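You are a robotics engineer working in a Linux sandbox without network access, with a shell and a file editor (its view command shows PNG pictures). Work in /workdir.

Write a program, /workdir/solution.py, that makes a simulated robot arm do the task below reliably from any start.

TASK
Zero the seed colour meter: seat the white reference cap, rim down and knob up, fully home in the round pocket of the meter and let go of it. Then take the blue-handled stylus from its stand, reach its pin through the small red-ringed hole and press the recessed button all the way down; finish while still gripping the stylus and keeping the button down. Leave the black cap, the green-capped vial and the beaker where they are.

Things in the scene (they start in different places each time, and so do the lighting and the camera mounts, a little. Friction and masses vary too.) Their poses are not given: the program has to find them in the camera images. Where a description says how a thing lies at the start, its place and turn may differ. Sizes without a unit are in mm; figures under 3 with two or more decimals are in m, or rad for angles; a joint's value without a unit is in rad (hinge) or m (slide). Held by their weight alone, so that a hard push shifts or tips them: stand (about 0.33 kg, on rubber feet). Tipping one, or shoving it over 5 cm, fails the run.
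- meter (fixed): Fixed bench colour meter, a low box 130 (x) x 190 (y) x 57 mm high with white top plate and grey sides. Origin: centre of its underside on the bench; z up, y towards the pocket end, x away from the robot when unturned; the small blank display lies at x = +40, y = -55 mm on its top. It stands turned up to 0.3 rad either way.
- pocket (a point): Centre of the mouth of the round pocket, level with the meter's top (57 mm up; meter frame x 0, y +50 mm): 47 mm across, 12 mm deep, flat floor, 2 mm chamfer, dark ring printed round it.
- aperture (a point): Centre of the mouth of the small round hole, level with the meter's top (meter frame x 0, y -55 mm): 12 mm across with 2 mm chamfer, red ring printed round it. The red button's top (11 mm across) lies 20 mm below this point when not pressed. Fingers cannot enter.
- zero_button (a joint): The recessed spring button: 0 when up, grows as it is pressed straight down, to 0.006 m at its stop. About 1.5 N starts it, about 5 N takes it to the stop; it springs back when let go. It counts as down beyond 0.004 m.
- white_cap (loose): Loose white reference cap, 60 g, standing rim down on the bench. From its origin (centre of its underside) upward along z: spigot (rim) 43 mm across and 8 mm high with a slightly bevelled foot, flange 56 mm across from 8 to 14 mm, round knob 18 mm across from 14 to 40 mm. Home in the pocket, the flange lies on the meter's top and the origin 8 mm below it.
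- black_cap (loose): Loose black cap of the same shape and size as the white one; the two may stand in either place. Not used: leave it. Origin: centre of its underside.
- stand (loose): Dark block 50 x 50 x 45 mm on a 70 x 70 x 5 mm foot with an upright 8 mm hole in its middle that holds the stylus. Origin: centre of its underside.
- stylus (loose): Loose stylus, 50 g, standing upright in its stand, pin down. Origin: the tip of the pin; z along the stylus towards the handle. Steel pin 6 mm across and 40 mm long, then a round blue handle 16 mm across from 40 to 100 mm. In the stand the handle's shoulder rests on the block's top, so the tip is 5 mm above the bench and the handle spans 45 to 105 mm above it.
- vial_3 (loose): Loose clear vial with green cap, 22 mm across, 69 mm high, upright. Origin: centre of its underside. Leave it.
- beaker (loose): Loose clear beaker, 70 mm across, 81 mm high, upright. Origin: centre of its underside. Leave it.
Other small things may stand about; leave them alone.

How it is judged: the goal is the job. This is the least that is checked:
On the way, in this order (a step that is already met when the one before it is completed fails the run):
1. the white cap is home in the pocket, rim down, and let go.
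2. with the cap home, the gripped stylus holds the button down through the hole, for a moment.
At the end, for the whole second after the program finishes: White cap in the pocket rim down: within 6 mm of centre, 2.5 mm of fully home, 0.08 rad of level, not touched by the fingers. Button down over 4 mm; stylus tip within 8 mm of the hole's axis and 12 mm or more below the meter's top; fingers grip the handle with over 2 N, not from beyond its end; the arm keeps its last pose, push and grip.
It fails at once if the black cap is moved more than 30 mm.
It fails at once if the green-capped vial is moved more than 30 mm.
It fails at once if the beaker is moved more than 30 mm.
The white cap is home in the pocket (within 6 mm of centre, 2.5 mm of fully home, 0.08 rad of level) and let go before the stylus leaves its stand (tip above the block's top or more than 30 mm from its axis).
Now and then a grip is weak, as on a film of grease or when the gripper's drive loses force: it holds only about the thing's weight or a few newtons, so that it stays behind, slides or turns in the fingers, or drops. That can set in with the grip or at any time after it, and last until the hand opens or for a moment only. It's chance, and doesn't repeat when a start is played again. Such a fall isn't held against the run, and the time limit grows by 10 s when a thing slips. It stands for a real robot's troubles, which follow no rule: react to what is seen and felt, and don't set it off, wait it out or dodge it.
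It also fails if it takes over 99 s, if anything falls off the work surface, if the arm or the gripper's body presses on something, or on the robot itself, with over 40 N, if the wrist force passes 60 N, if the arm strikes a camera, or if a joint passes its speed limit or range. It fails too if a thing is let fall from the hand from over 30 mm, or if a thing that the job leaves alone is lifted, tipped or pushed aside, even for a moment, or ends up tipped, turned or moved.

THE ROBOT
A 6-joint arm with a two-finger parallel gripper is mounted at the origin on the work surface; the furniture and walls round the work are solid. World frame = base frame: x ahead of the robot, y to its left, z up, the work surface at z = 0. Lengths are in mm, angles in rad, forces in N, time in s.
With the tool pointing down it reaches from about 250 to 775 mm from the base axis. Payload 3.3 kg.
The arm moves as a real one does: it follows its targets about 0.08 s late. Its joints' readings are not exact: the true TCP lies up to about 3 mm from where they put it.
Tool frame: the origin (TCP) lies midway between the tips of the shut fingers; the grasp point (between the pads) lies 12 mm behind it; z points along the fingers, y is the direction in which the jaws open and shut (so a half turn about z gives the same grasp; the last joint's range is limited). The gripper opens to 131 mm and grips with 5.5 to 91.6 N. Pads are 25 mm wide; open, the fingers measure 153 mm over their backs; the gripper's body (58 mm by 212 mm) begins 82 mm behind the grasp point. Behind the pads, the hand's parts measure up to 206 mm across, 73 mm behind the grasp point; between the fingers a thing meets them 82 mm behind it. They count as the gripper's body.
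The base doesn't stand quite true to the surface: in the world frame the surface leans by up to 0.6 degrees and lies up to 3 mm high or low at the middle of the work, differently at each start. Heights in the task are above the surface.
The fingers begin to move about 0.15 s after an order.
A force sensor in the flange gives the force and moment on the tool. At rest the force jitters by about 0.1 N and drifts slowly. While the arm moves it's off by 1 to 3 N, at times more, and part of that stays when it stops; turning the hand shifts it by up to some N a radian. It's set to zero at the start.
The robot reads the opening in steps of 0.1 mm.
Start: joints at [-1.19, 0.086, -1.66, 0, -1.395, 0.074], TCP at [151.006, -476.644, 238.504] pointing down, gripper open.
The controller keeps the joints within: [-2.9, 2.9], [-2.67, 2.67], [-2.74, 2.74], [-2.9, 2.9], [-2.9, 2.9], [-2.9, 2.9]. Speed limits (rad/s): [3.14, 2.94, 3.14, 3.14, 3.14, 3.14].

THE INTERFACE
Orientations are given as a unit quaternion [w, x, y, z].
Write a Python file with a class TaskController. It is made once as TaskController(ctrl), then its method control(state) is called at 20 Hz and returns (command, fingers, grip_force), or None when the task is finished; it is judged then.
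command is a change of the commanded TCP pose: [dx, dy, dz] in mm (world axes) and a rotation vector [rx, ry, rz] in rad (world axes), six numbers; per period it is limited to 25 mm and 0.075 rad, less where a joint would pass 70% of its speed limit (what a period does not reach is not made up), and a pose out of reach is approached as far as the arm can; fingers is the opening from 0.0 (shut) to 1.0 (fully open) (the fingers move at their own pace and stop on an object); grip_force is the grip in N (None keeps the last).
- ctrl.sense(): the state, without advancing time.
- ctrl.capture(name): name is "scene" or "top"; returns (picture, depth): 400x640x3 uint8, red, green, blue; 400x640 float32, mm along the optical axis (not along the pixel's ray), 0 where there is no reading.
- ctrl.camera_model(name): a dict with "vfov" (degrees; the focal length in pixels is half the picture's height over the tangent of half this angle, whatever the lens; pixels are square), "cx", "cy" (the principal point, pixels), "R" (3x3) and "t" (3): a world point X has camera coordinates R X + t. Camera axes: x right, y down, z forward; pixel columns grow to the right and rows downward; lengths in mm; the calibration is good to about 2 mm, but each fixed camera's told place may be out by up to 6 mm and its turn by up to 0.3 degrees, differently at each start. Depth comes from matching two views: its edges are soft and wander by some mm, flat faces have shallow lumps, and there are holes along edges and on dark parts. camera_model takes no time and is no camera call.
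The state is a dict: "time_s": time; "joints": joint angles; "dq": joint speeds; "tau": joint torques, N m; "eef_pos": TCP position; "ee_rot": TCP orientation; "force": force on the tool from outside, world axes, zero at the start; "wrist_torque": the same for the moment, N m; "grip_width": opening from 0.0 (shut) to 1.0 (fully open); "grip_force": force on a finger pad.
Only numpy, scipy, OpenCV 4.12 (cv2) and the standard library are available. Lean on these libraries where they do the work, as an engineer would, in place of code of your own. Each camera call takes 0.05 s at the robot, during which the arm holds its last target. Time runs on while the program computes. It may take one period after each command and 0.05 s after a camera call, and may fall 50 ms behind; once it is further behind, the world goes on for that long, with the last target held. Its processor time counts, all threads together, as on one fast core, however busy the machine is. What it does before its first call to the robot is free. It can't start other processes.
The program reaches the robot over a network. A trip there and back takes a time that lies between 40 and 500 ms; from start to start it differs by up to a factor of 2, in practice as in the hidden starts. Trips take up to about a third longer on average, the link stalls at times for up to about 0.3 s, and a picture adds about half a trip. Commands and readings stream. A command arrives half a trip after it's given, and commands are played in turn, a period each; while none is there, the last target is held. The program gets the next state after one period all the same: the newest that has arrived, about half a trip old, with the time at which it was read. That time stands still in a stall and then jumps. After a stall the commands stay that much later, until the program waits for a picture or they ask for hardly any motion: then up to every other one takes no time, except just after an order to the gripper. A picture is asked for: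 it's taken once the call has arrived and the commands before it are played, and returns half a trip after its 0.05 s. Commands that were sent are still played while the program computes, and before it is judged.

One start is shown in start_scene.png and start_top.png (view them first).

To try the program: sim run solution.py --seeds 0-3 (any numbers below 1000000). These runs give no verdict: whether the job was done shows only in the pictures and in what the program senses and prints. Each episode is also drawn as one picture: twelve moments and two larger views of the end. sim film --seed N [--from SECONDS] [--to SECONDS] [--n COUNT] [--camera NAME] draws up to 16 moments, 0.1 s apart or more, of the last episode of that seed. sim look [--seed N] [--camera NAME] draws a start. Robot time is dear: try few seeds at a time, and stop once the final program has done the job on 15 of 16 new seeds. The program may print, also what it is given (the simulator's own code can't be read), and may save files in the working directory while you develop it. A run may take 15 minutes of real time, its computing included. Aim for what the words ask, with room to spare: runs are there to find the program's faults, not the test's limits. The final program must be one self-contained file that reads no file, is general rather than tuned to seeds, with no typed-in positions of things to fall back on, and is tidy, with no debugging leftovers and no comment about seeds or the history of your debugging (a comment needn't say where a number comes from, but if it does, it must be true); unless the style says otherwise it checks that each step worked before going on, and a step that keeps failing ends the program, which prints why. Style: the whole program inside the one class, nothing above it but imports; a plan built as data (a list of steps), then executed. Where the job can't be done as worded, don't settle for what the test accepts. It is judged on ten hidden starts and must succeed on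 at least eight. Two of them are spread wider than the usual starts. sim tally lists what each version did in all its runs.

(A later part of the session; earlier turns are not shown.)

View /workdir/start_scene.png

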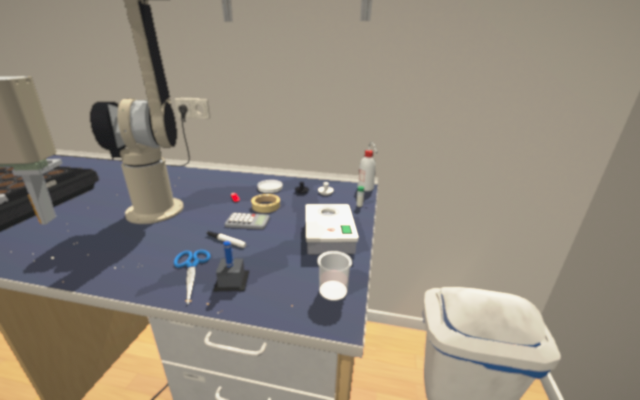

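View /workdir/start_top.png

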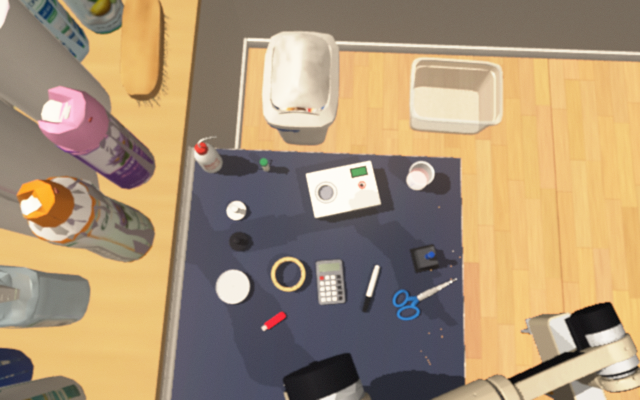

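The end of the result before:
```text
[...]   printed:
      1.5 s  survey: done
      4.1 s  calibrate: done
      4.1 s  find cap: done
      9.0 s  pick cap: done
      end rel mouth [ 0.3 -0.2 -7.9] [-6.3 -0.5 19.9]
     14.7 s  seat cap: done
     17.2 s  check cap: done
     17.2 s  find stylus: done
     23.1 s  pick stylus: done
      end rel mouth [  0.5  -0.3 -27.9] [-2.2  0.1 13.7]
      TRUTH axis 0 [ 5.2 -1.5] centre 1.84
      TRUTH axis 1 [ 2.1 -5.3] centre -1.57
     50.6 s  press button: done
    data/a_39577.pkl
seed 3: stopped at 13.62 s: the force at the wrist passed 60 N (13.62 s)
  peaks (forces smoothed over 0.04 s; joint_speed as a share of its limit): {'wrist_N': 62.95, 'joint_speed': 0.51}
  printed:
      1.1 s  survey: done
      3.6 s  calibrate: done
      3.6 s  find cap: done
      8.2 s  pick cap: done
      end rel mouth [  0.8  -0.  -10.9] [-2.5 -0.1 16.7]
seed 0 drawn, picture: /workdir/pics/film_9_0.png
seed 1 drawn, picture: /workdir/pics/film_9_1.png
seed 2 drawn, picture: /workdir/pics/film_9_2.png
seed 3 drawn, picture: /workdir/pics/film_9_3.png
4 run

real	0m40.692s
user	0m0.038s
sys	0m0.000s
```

```bash
cd /workdir; cat > lg.py <<'E'
import pickle,sys,numpy as np
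np.set_printoptions(precision=1,suppress=True,linewidth=170,floatmode='fixed')
D=pickle.load(open('data/%s.pkl'%sys.argv[1],'rb'));a,b=map(float,sys.argv[2:4]);print(D['v'])
for st,p,o,g in D['log'][::int(sys.argv[4]) if len(sys.argv)>4 else 2]:
    if a<=st['time_s']<=b: print('%.2f'%st['time_s'],p[:3],st['eef_pos'],st['force'],st['wrist_torque']*100,o,'%.1f %.1f'%(st['grip_width']*131,st['grip_force']))
E
ls data; python3 lg.py a_29447 10 14; python3 lg.py a_28674 12.5 14.8 1;  python3 lg.py a_28674 19.5 32 3
```

View /workdir/pics/film_9_3.png

View /workdir/pics/film_9_0.png

```text
a_28674.pkl
a_37739.pkl
a_39577.pkl
ex1.pkl
g_28674.pkl
g_29447.pkl
g_37739.pkl
g_39577.pkl
{'meter': array([555.6,  31.1,  55.9]), 'meter_axes': array([[ 1.0,  0.3, -0.0],
       [-0.3,  1.0,  0.0]]), 'bench': array([-0.0,  0.0,  3.8]), 'cap': array([569.7, 307.7,  -0.3]), 'tip': array([ 515.8, -205.9,    3.5]), 'hold': array([ 0.0,  0.0, 19.2])}
12.54 [542.3  79.3  70.1] [542.4  78.8  72.4] [-1.7 -0.6 -0.3] [-14.6   3.8  -2.8] 0.0 17.1 40.0
12.60 [542.3  79.3  69.8] [542.4  78.8  72.1] [-1.5 -0.5 -0.1] [-15.4   4.9  -1.8] 0.0 17.1 40.0
12.62 [542.3  79.3  69.5] [542.4  78.8  72.0] [-1.4 -0.4 -0.3] [-14.1   3.7  -1.2] 0.0 17.1 40.0
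12.68 [542.3  79.3  69.2] [542.4  78.8  71.6] [-1.5 -0.5 -0.1] [-14.6   5.1  -2.3] 0.0 17.1 40.0
12.74 [542.3  79.3  68.9] [542.4  78.8  71.2] [-1.8 -0.9  0.0] [-15.1   4.0  -1.5] 0.0 17.1 40.0
12.79 [542.3  79.3  68.6] [542.4  78.9  70.9] [-1.8 -0.5 -0.3] [-13.8   4.6  -2.5] 0.0 17.1 40.0
12.84 [542.3  79.3  68.3] [542.4  78.9  70.6] [-1.3 -0.4 -0.6] [-14.8   4.1  -0.3] 0.0 17.1 40.0
12.89 [542.3  79.3  68.0] [542.4  78.9  70.3] [-1.2 -0.6 -0.7] [-14.3   4.0  -0.5] 0.0 17.1 40.0
12.95 [542.3  79.3  67.7] [542.4  78.9  70.0] [-1.5 -0.4 -0.1] [-14.6   4.7  -0.9] 0.0 17.1 40.0
12.97 [542.3  79.3  67.4] [542.4  78.9  69.8] [-1.1 -0.7 -0.6] [-14.8   4.9  -0.4] 0.0 17.1 40.0
13.05 [542.3  79.3  67.1] [542.4  78.9  69.4] [-1.6 -0.7 -0.3] [-14.6   4.1  -2.2] 0.0 17.1 40.0
13.07 [542.3  79.3  66.8] [542.4  78.8  69.2] [-1.5 -0.3 -0.4] [-14.7   3.7  -1.2] 0.0 17.1 40.0
13.15 [542.3  79.3  66.5] [542.4  78.8  68.8] [-1.6 -0.7 -0.4] [-14.6   5.1  -1.0] 0.0 17.1 40.0
13.19 [542.3  79.3  66.2] [542.4  78.8  68.5] [-1.6 -0.7 -0.7] [-14.5   4.9  -2.5] 0.0 17.1 40.0
13.25 [542.3  79.3  65.9] [542.4  78.8  68.2] [-1.2 -0.6 -0.4] [-15.4   3.6  -1.4] 0.0 17.1 40.0
13.29 [542.3  79.3  65.6] [542.4  78.9  68.0] [-1.5 -1.0  3.6] [-16.2  11.2   0.1] 0.0 17.1 40.0
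13.33 [542.3  79.3  65.9] [542.5  79.0  68.0] [-2.1 -1.4  7.4] [-13.2  25.9  -0.4] 0.0 17.1 40.0
13.38 [542.3  79.3  65.9] [542.6  79.0  68.0] [-2.5 -1.0  7.7] [-6.4 35.7  0.8] 0.0 17.1 40.0
13.43 [542.3  79.3  65.9] [542.7  79.1  67.9] [-3.2 -1.1 10.7] [ 0.4 48.9  2.3] 0.0 17.1 40.0
13.50 [542.3  79.3  65.9] [542.8  79.1  67.9] [-4.0 -1.2 14.4] [ 9.6 60.0  3.6] 0.0 17.1 40.0
13.54 [542.3  79.3  65.9] [542.9  79.1  67.9] [-4.1 -1.1 16.2] [13.6 68.9  4.0] 0.0 17.1 40.1
13.59 [542.3  79.3  65.9] [543.0  79.1  67.9] [-4.2 -1.5 17.7] [15.2 73.8  6.0] 0.0 17.1 40.1
13.65 [542.3  79.3  65.9] [543.0  79.1  67.9] [-4.2 -1.3 17.5] [14.9 71.8  6.1] 0.0 17.1 40.1
13.70 [542.3  79.3  65.9] [543.0  79.1  67.9] [-4.4 -1.4 17.4] [14.1 71.6  5.2] 0.0 17.1 40.1
13.73 [542.3  79.3  65.9] [543.0  79.1  67.9] [-4.4 -1.4 17.5] [14.3 70.4  4.7] 46.0 17.1 40.1
13.80 [542.3  79.3  65.9] [543.0  79.1  67.9] [-4.3 -1.3 17.6] [15.2 72.1  4.5] 46.0 17.1 40.1
13.84 [542.3  79.3  65.9] [543.0  79.1  67.9] [-4.4 -1.5 17.2] [14.5 72.4  4.5] 46.0 17.1 40.1
13.90 [542.3  79.3  65.9] [543.0  79.1  67.9] [-4.3 -1.2 17.5] [14.1 71.2  5.0] 46.0 17.1 40.1
13.95 [542.3  79.3  65.9] [543.0  79.1  67.9] [-4.3 -1.4 17.6] [14.7 72.3  5.5] 46.0 17.1 40.1
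14.00 [542.3  79.3  65.9] [543.0  79.1  67.9] [-4.2 -1.3 17.5] [14.1 72.1  5.3] 46.0 17.1 40.1
14.03 [542.3  79.3  65.9] [543.0  79.1  67.9] [-4.2 -1.1 17.3] [13.7 71.4  4.9] 46.0 17.1 40.1
14.10 [542.3  79.3  65.9] [543.1  79.1  67.9] [-3.4 -1.3 15.7] [ 6.8 44.0  3.6] 46.0 17.5 12.6
14.14 [542.3  79.3  65.9] [543.1  79.2  67.5] [-0.7 -0.7  1.7] [-12.0  -4.6  -1.9] 46.0 22.3 0.0
14.20 [542.3  79.3  65.9] [542.7  79.2  66.8] [-1.1 -0.4  0.1] [-11.8   4.5  -1.1] 46.0 33.3 0.0
14.24 [542.3  79.3  67.1] [542.5  79.2  66.4] [-1.4 -0.4  0.1] [-12.0   5.0  -1.4] 46.0 40.6 0.0
14.28 [542.3  79.3  70.8] [542.3  79.2  66.2] [-1.4 -0.4 -0.0] [-13.9   3.4  -0.8] 46.0 43.3 0.0
14.32 [542.3  79.3  76.7] [542.3  79.2  66.1] [-1.7 -0.6 -0.2] [-12.9   4.3  -1.3] 46.0 44.9 0.0
14.37 [542.3  79.3  84.5] [542.3  79.2  66.0] [-1.5 -0.6 -0.2] [-12.4   4.6  -0.8] 46.0 45.5 0.0
14.44 [542.3  79.3  93.9] [542.2  79.2  66.0] [-1.7 -0.6 -0.3] [-12.1   3.6  -2.9] 46.0 45.9 0.0
14.49 [542.3  79.3 104.4] [542.3  79.2  66.0] [-1.4 -0.6  0.3] [-12.3   2.8  -1.0] 46.0 45.9 0.0
14.54 [542.3  79.3 115.4] [542.3  79.2  66.0] [-1.4 -0.5  0.1] [-12.5   4.0  -1.3] 46.0 46.1 0.0
14.60 [542.3  79.3 126.5] [541.4  79.1  66.5] [-0.1 -0.1 -2.0] [-13.1  -4.7  -1.7] 46.0 46.1 0.0
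14.64 [542.3  79.3 136.9] [539.3  79.0  68.7] [-1.7 -0.4 -2.0] [-15.7   7.7  -1.1] 46.0 46.1 0.0
14.69 [542.3  79.3 146.3] [537.8  79.0  74.8] [-1.9 -1.2 -2.7] [-15.5  10.4   0.2] 46.0 46.1 0.0
14.75 [542.3  79.3 154.2] [538.2  79.5  85.8] [-1.0 -0.9 -2.3] [-11.9   4.1  -1.2] 46.0 46.1 0.0
14.78 [542.3  79.3 160.1] [538.9  79.8  93.2] [-0.5 -1.2 -1.3] [-9.7  2.7 -0.4] 46.0 46.1 0.0
{'meter': array([555.6,  31.1,  55.9]), 'meter_axes': array([[ 1.0,  0.3, -0.0],
       [-0.3,  1.0,  0.0]]), 'bench': array([-0.0,  0.0,  3.8]), 'cap': array([569.7, 307.7,  -0.3]), 'tip': array([ 515.8, -205.9,    3.5]), 'hold': array([ 0.0,  0.0, 19.2])}
19.57 [ 515.8 -205.9   69.5] [ 515.2 -206.3   90.6] [-0.7 -0.5 -0.8] [-0.8  0.5 -2.1] 46.0 46.1 0.0
19.72 [ 515.8 -205.9   69.5] [ 514.9 -206.2   72.7] [-1.3 -0.4 -0.6] [ 0.5  0.8 -1.2] 46.0 46.1 0.0
19.87 [ 515.8 -205.9   69.5] [ 515.1 -206.3   69.2] [-0.7 -0.4 -0.3] [ 0.8  2.5 -1.3] 46.0 46.1 0.0
20.01 [ 515.8 -205.9   69.5] [ 515.3 -206.3   69.2] [-0.7 -0.3  0.0] [-0.1  0.7 -1.0] 24.0 46.1 0.0
20.15 [ 515.8 -205.9   69.5] [ 515.3 -206.3   69.2] [-0.9 -0.6 -0.0] [ 0.0  1.2 -1.2] 24.0 46.1 0.0
20.31 [ 515.8 -205.9   69.5] [ 515.4 -206.3   69.2] [-0.8 -0.5  0.0] [ 0.2  0.6 -1.5] 0.0 46.1 0.0
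20.46 [ 515.8 -205.9   69.5] [ 515.4 -206.3   69.2] [-0.8 -0.4  0.1] [ 0.3  2.2 -1.7] 0.0 30.6 0.0
20.61 [ 515.8 -205.9   69.5] [ 515.4 -206.4   69.2] [-0.9 -0.5 -0.0] [-0.3  1.8 -1.9] 0.0 17.9 0.0
20.76 [ 515.8 -205.9   70.7] [ 515.4 -206.3   69.3] [-1.0 -0.7 -0.5] [-0.2  2.6 -1.6] 0.0 15.1 40.0
20.92 [ 515.8 -205.9   76.7] [ 515.7 -206.1   69.7] [-1.1 -0.7 -0.9] [-0.2  1.6 -1.6] 0.0 15.1 40.0
21.06 [ 515.8 -205.9   86.8] [ 515.9 -206.2   70.4] [-1.0 -0.7 -0.8] [ 0.5  1.0 -1.1] 0.0 15.1 40.0
21.20 [ 515.8 -205.9   99.6] [ 514.9 -205.8   74.1] [-1.1  0.3 -2.3] [ 1.6  3.9 -0.0] 0.0 15.1 40.0
21.36 [ 515.8 -205.9  113.1] [ 515.3 -206.0   85.6] [-0.8 -0.6 -1.4] [ 0.2  0.7 -2.5] 0.0 15.1 40.0
21.52 [ 515.8 -205.9  125.2] [ 515.9 -206.2  100.0] [-1.1 -0.1 -1.4] [ 1.5  1.0 -1.5] 0.0 15.1 40.0
21.67 [ 515.8 -205.9  134.1] [ 516.0 -206.2  113.7] [-0.8 -0.3 -0.4] [ 0.4  2.0 -2.1] 0.0 15.1 40.0
21.80 [ 515.8 -205.9  138.4] [ 516.1 -206.2  124.2] [-0.4  0.1 -0.1] [ 0.2 -0.0 -1.1] 0.0 15.1 40.0
21.97 [ 516.9 -202.2  138.7] [ 516.0 -206.2  134.3] [-1.2 -0.5 -1.1] [ 1.4  0.3 -1.9] 0.0 15.1 40.0
22.12 [ 522.4 -183.4  138.7] [ 516.0 -206.2  138.9] [-0.5  0.0 -0.7] [ 0.4  1.2 -0.3] 0.0 15.1 40.0
22.26 [ 531.7 -152.1  138.7] [ 516.8 -204.0  139.4] [-0.4 -1.3 -0.7] [-11.0   4.6  -0.3] 0.0 15.1 40.0
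22.38 [ 543.0 -113.9  138.7] [ 521.7 -191.7  140.5] [-1.1 -2.0 -0.5] [-10.3   0.4  -0.9] 0.0 15.1 40.0
22.56 [554.3 -75.7 138.7] [ 532.0 -157.4  141.1] [ 0.0 -0.8 -0.3] [-4.8  3.4 -2.5] 0.0 15.1 40.0
22.71 [563.6 -44.4 138.7] [ 541.9 -119.2  141.1] [-1.7 -1.9 -0.8] [ 0.8  4.9 -0.9] 0.0 15.1 40.0
22.85 [569.1 -25.7 138.7] [552.0 -82.2 142.0] [ 0.0  0.5 -0.5] [ 4.1  1.2 -1.2] 0.0 15.1 40.0
23.02 [570.2 -21.9 138.7] [563.0 -45.5 142.0] [ 0.1  0.9 -0.8] [ 7.8  0.6 -0.9] 0.0 15.1 40.0
23.16 [570.2 -21.9 138.7] [568.8 -26.3 141.4] [-0.2  0.2 -0.8] [10.0 -1.7 -1.2] 0.0 15.1 40.0
23.30 [570.2 -21.9 138.7] [570.3 -21.3 139.9] [-0.5 -0.3 -0.4] [-0.5 -1.4 -1.2] 0.0 15.1 40.0
23.47 [570.2 -21.9 138.7] [570.2 -21.3 139.5] [-0.8 -0.6 -0.3] [-1.4  2.1 -0.7] 0.0 15.1 40.0
23.94 [570.2 -21.9 135.4] [570.3 -21.3 139.2] [-0.2 -0.4 -0.7] [-0.9  1.7 -0.9] 0.0 15.1 40.0
24.09 [570.2 -21.9 126.5] [570.3 -21.3 139.2] [-0.6 -0.2 -0.7] [-0.7  2.3 -2.0] 0.0 15.1 40.0
24.23 [570.2 -21.9 125.6] [570.4 -21.7 137.9] [-1.5 -0.2  0.4] [-0.5  7.2 -0.4] 0.0 15.1 40.0
24.38 [570.2 -21.9 125.6] [571.5 -21.9 129.5] [-0.3 -0.3 -1.0] [ 0.0 -0.8 -1.9] 0.0 15.1 40.0
24.54 [570.2 -21.9 125.6] [569.9 -22.0 125.5] [-0.4 -0.5 -0.7] [-0.4  1.4 -0.5] 0.0 15.1 40.0
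24.68 [570.2 -21.9 125.6] [570.2 -22.0 125.5] [-0.5 -0.2 -0.4] [-0.1  0.4 -2.0] 0.0 15.1 40.0
24.84 [570.2 -21.9 124.7] [570.3 -22.0 125.5] [-0.7 -0.3 -0.2] [ 1.3 -0.1 -1.9] 0.0 15.1 40.0
24.99 [570.2 -21.9 123.8] [570.1 -22.0 125.3] [-0.5 -0.1 -0.8] [-0.6  1.2 -0.9] 0.0 15.1 40.0
25.14 [570.2 -21.9 122.9] [570.1 -22.0 124.8] [-0.3 -0.2 -0.3] [-0.5  1.8 -0.5] 0.0 15.1 40.0
25.28 [570.2 -21.9 122.3] [570.2 -22.0 124.4] [-0.2 -0.1 -0.3] [-0.8 -0.7 -1.4] 0.0 15.1 40.0
25.44 [570.2 -21.9 121.9] [570.4 -22.1 124.0] [-0.7 -0.2 -0.2] [-2.2  2.5 -0.8] 0.0 15.1 40.0
25.59 [570.2 -21.9 121.6] [570.5 -22.2 123.7] [-0.8  0.0 -0.4] [-0.2  1.8 -2.0] 0.0 15.1 40.0
25.74 [570.2 -21.9 121.4] [570.6 -22.2 123.5] [-0.6 -0.3 -0.3] [-1.0  0.7 -0.5] 0.0 15.1 40.0
25.89 [570.2 -21.9 120.6] [570.4 -22.2 122.7] [-0.6  0.1 -0.7] [-0.5  2.1 -1.5] 0.0 15.1 40.0
26.03 [570.2 -21.9 120.0] [570.3 -22.2 122.0] [-0.6 -0.4 -0.3] [-0.7  1.7 -0.9] 0.0 15.1 40.0
26.19 [570.2 -21.9 119.3] [570.3 -22.2 121.3] [-0.8 -0.2 -0.7] [ 0.4  0.4 -1.1] 0.0 15.1 40.0
26.33 [570.2 -21.9 118.4] [570.2 -22.2 120.4] [-0.3 -0.2 -0.5] [ 0.2  1.2 -1.0] 0.0 15.1 40.0
26.48 [570.2 -21.9 117.8] [570.3 -22.2 119.9] [-0.5 -0.2 -0.5] [-0.2  0.2 -1.4] 0.0 15.1 40.0
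26.63 [570.2 -21.9 117.0] [570.3 -22.2 119.0] [-0.8 -0.3 -0.4] [-0.5  1.3  0.2] 0.0 15.1 40.0
26.79 [570.2 -21.9 116.1] [570.2 -22.2 118.2] [-0.7 -0.3 -0.2] [ 0.2  2.2 -0.5] 0.0 15.1 40.0
26.80 [570.2 -21.9 116.1] [570.2 -22.2 118.1] [-1.0 -0.7 -0.1] [-1.6  0.8 -0.0] 0.0 15.1 40.0
27.08 [570.2 -21.9 115.2] [570.2 -22.2 117.0] [-0.7 -0.5 -0.5] [ 0.6  2.2 -0.5] 0.0 15.1 40.0
27.24 [570.2 -21.9 114.4] [570.3 -22.2 116.4] [-0.8 -0.2 -0.4] [-0.9  2.3 -1.3] 0.0 15.1 40.0
27.39 [570.2 -21.9 113.6] [570.3 -22.2 115.6] [-0.9 -0.0 -0.6] [-0.2  0.8 -0.3] 0.0 15.1 40.0
27.53 [570.2 -21.9 112.7] [570.2 -22.2 114.8] [-0.8 -0.2 -0.6] [-0.4  0.9 -1.7] 0.0 15.1 40.0
27.68 [570.2 -21.9 112.0] [570.3 -22.2 114.1] [-0.9 -0.5 -0.1] [-0.2  0.1 -0.8] 0.0 15.1 40.0
27.84 [570.2 -21.9 111.2] [570.2 -22.2 113.1] [-0.8 -0.1 -0.3] [-0.5  2.6 -0.8] 0.0 15.1 40.0
27.99 [570.2 -21.9 110.4] [570.3 -22.2 112.4] [-0.6  0.1 -0.4] [-0.3  1.6 -1.8] 0.0 15.1 40.0
28.13 [570.2 -21.9 109.6] [570.3 -22.2 111.7] [-0.3 -0.1 -0.3] [ 0.0  0.9 -0.6] 0.0 15.1 40.0
28.29 [570.2 -21.9 108.8] [570.2 -22.2 110.8] [-0.2 -0.6 -0.4] [-0.7  0.9 -1.5] 0.0 15.1 40.0
28.42 [570.2 -21.9 108.1] [570.3 -22.2 110.2] [-0.5 -0.6 -0.5] [-0.5  1.2 -0.6] 0.0 15.1 40.0
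28.57 [570.2 -21.9 107.3] [570.3 -22.2 109.4] [-0.7 -0.7 -0.6] [-1.2  1.4 -1.9] 0.0 15.1 40.0
28.73 [570.2 -21.9 106.6] [570.3 -22.2 108.7] [-0.8 -0.3 -0.6] [ 0.5  1.5 -2.0] 0.0 15.1 40.0
28.89 [570.2 -21.9 105.8] [570.3 -22.2 107.8] [-0.6 -0.2 -0.4] [ 0.8  1.5 -1.8] 0.0 15.1 40.0
29.02 [570.2 -21.9 105.0] [570.2 -22.2 107.1] [-0.4  0.1 -0.5] [-0.4  0.6 -1.5] 0.0 15.1 40.0
29.18 [570.2 -21.9 104.4] [570.3 -22.2 106.4] [-0.7  0.2 -0.3] [-0.7  0.8 -1.1] 0.0 15.1 40.0
29.32 [570.2 -21.9 103.5] [570.2 -22.2 105.6] [-0.7 -0.3 -0.5] [ 1.0  2.0 -1.5] 0.0 15.1 40.0
29.48 [570.2 -21.9 102.9] [570.3 -22.2 104.9] [-0.8 -0.1 -0.4] [-0.8  1.3 -0.5] 0.0 15.1 40.0
29.64 [570.2 -21.9 102.0] [570.3 -22.2 104.1] [-0.6 -0.2 -0.4] [-0.3  1.5 -1.7] 0.0 15.1 40.0
29.79 [570.2 -21.9 101.2] [570.2 -22.2 103.3] [-0.9 -0.3 -0.5] [-0.2  1.8 -0.4] 0.0 15.1 40.0
29.94 [570.2 -21.9 100.5] [570.3 -22.2 102.6] [-0.7 -0.2 -0.4] [-0.9  2.5 -0.7] 0.0 15.1 40.0
30.08 [570.2 -21.9  99.7] [570.2 -22.2 101.8] [-1.0 -0.4 -0.3] [-1.7  1.1 -1.3] 0.0 15.1 40.0
30.23 [570.2 -21.9  99.0] [570.3 -22.2 101.1] [-0.9 -0.0 -0.5] [-1.7  2.2 -0.6] 0.0 15.1 40.0
30.39 [570.2 -21.9  98.1] [570.2 -22.2 100.2] [-1.0  0.2  0.6] [ 0.1  1.3 -1.1] 0.0 15.1 40.0
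30.53 [570.2 -21.9  97.6] [570.3 -22.2  99.7] [-0.9  0.1  1.2] [-0.8  9.7 -0.4] 0.0 15.1 40.0
30.68 [570.2 -21.9  96.9] [570.3 -22.2  99.0] [-0.9  0.1  1.6] [ 1.2 11.2 -0.7] 0.0 15.1 40.0
30.82 [570.2 -21.9  96.2] [570.3 -22.2  98.3] [-0.8  0.0  1.9] [-0.5 10.1 -0.9] 0.0 15.1 40.0
30.99 [570.2 -21.9  95.5] [570.4 -22.2  97.6] [-0.8 -0.6  2.5] [ 1.1 12.1 -1.2] 0.0 15.1 40.0
31.14 [570.2 -21.9  94.8] [570.3 -22.2  96.8] [-1.3 -0.3  2.7] [-0.9  9.6  0.3] 0.0 15.1 40.0
31.28 [570.2 -21.9  94.2] [570.3 -22.2  96.3] [-1.2 -0.5  3.5] [ 0.5 13.7 -2.6] 0.0 15.1 40.0
31.43 [570.2 -21.9  93.4] [570.3 -22.2  95.4] [-1.2 -0.6  4.2] [ 1.1 14.0 -1.0] 0.0 15.1 40.0
31.58 [570.2 -21.9  92.7] [570.3 -22.2  94.8] [-1.3 -0.5  4.1] [-0.0 14.4 -1.1] 0.0 15.1 40.0
31.73 [570.2 -21.9  92.0] [570.3 -22.2  94.1] [-2.0 -0.4  6.8] [ 0.4 19.0 -1.7] 0.0 15.1 40.0
31.89 [570.2 -21.9  92.6] [570.6 -22.2  93.9] [-2.7 -0.2 10.4] [ 2.5 49.0 -0.9] 0.0 15.2 40.0
Traceback (most recent call last):
  File "/workdir/lg.py", line 3, in <module>
    D=pickle.load(open('data/%s.pkl'%sys.argv[1],'rb'));a,b=map(float,sys.argv[2:4]);print(D['v'])
                  ~~~~^^^^^^^^^^^^^^^^^^^^^^^^^^^^^^^^
FileNotFoundError: [Errno 2] No such file or directory: 'data/a_29447.pkl'
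```

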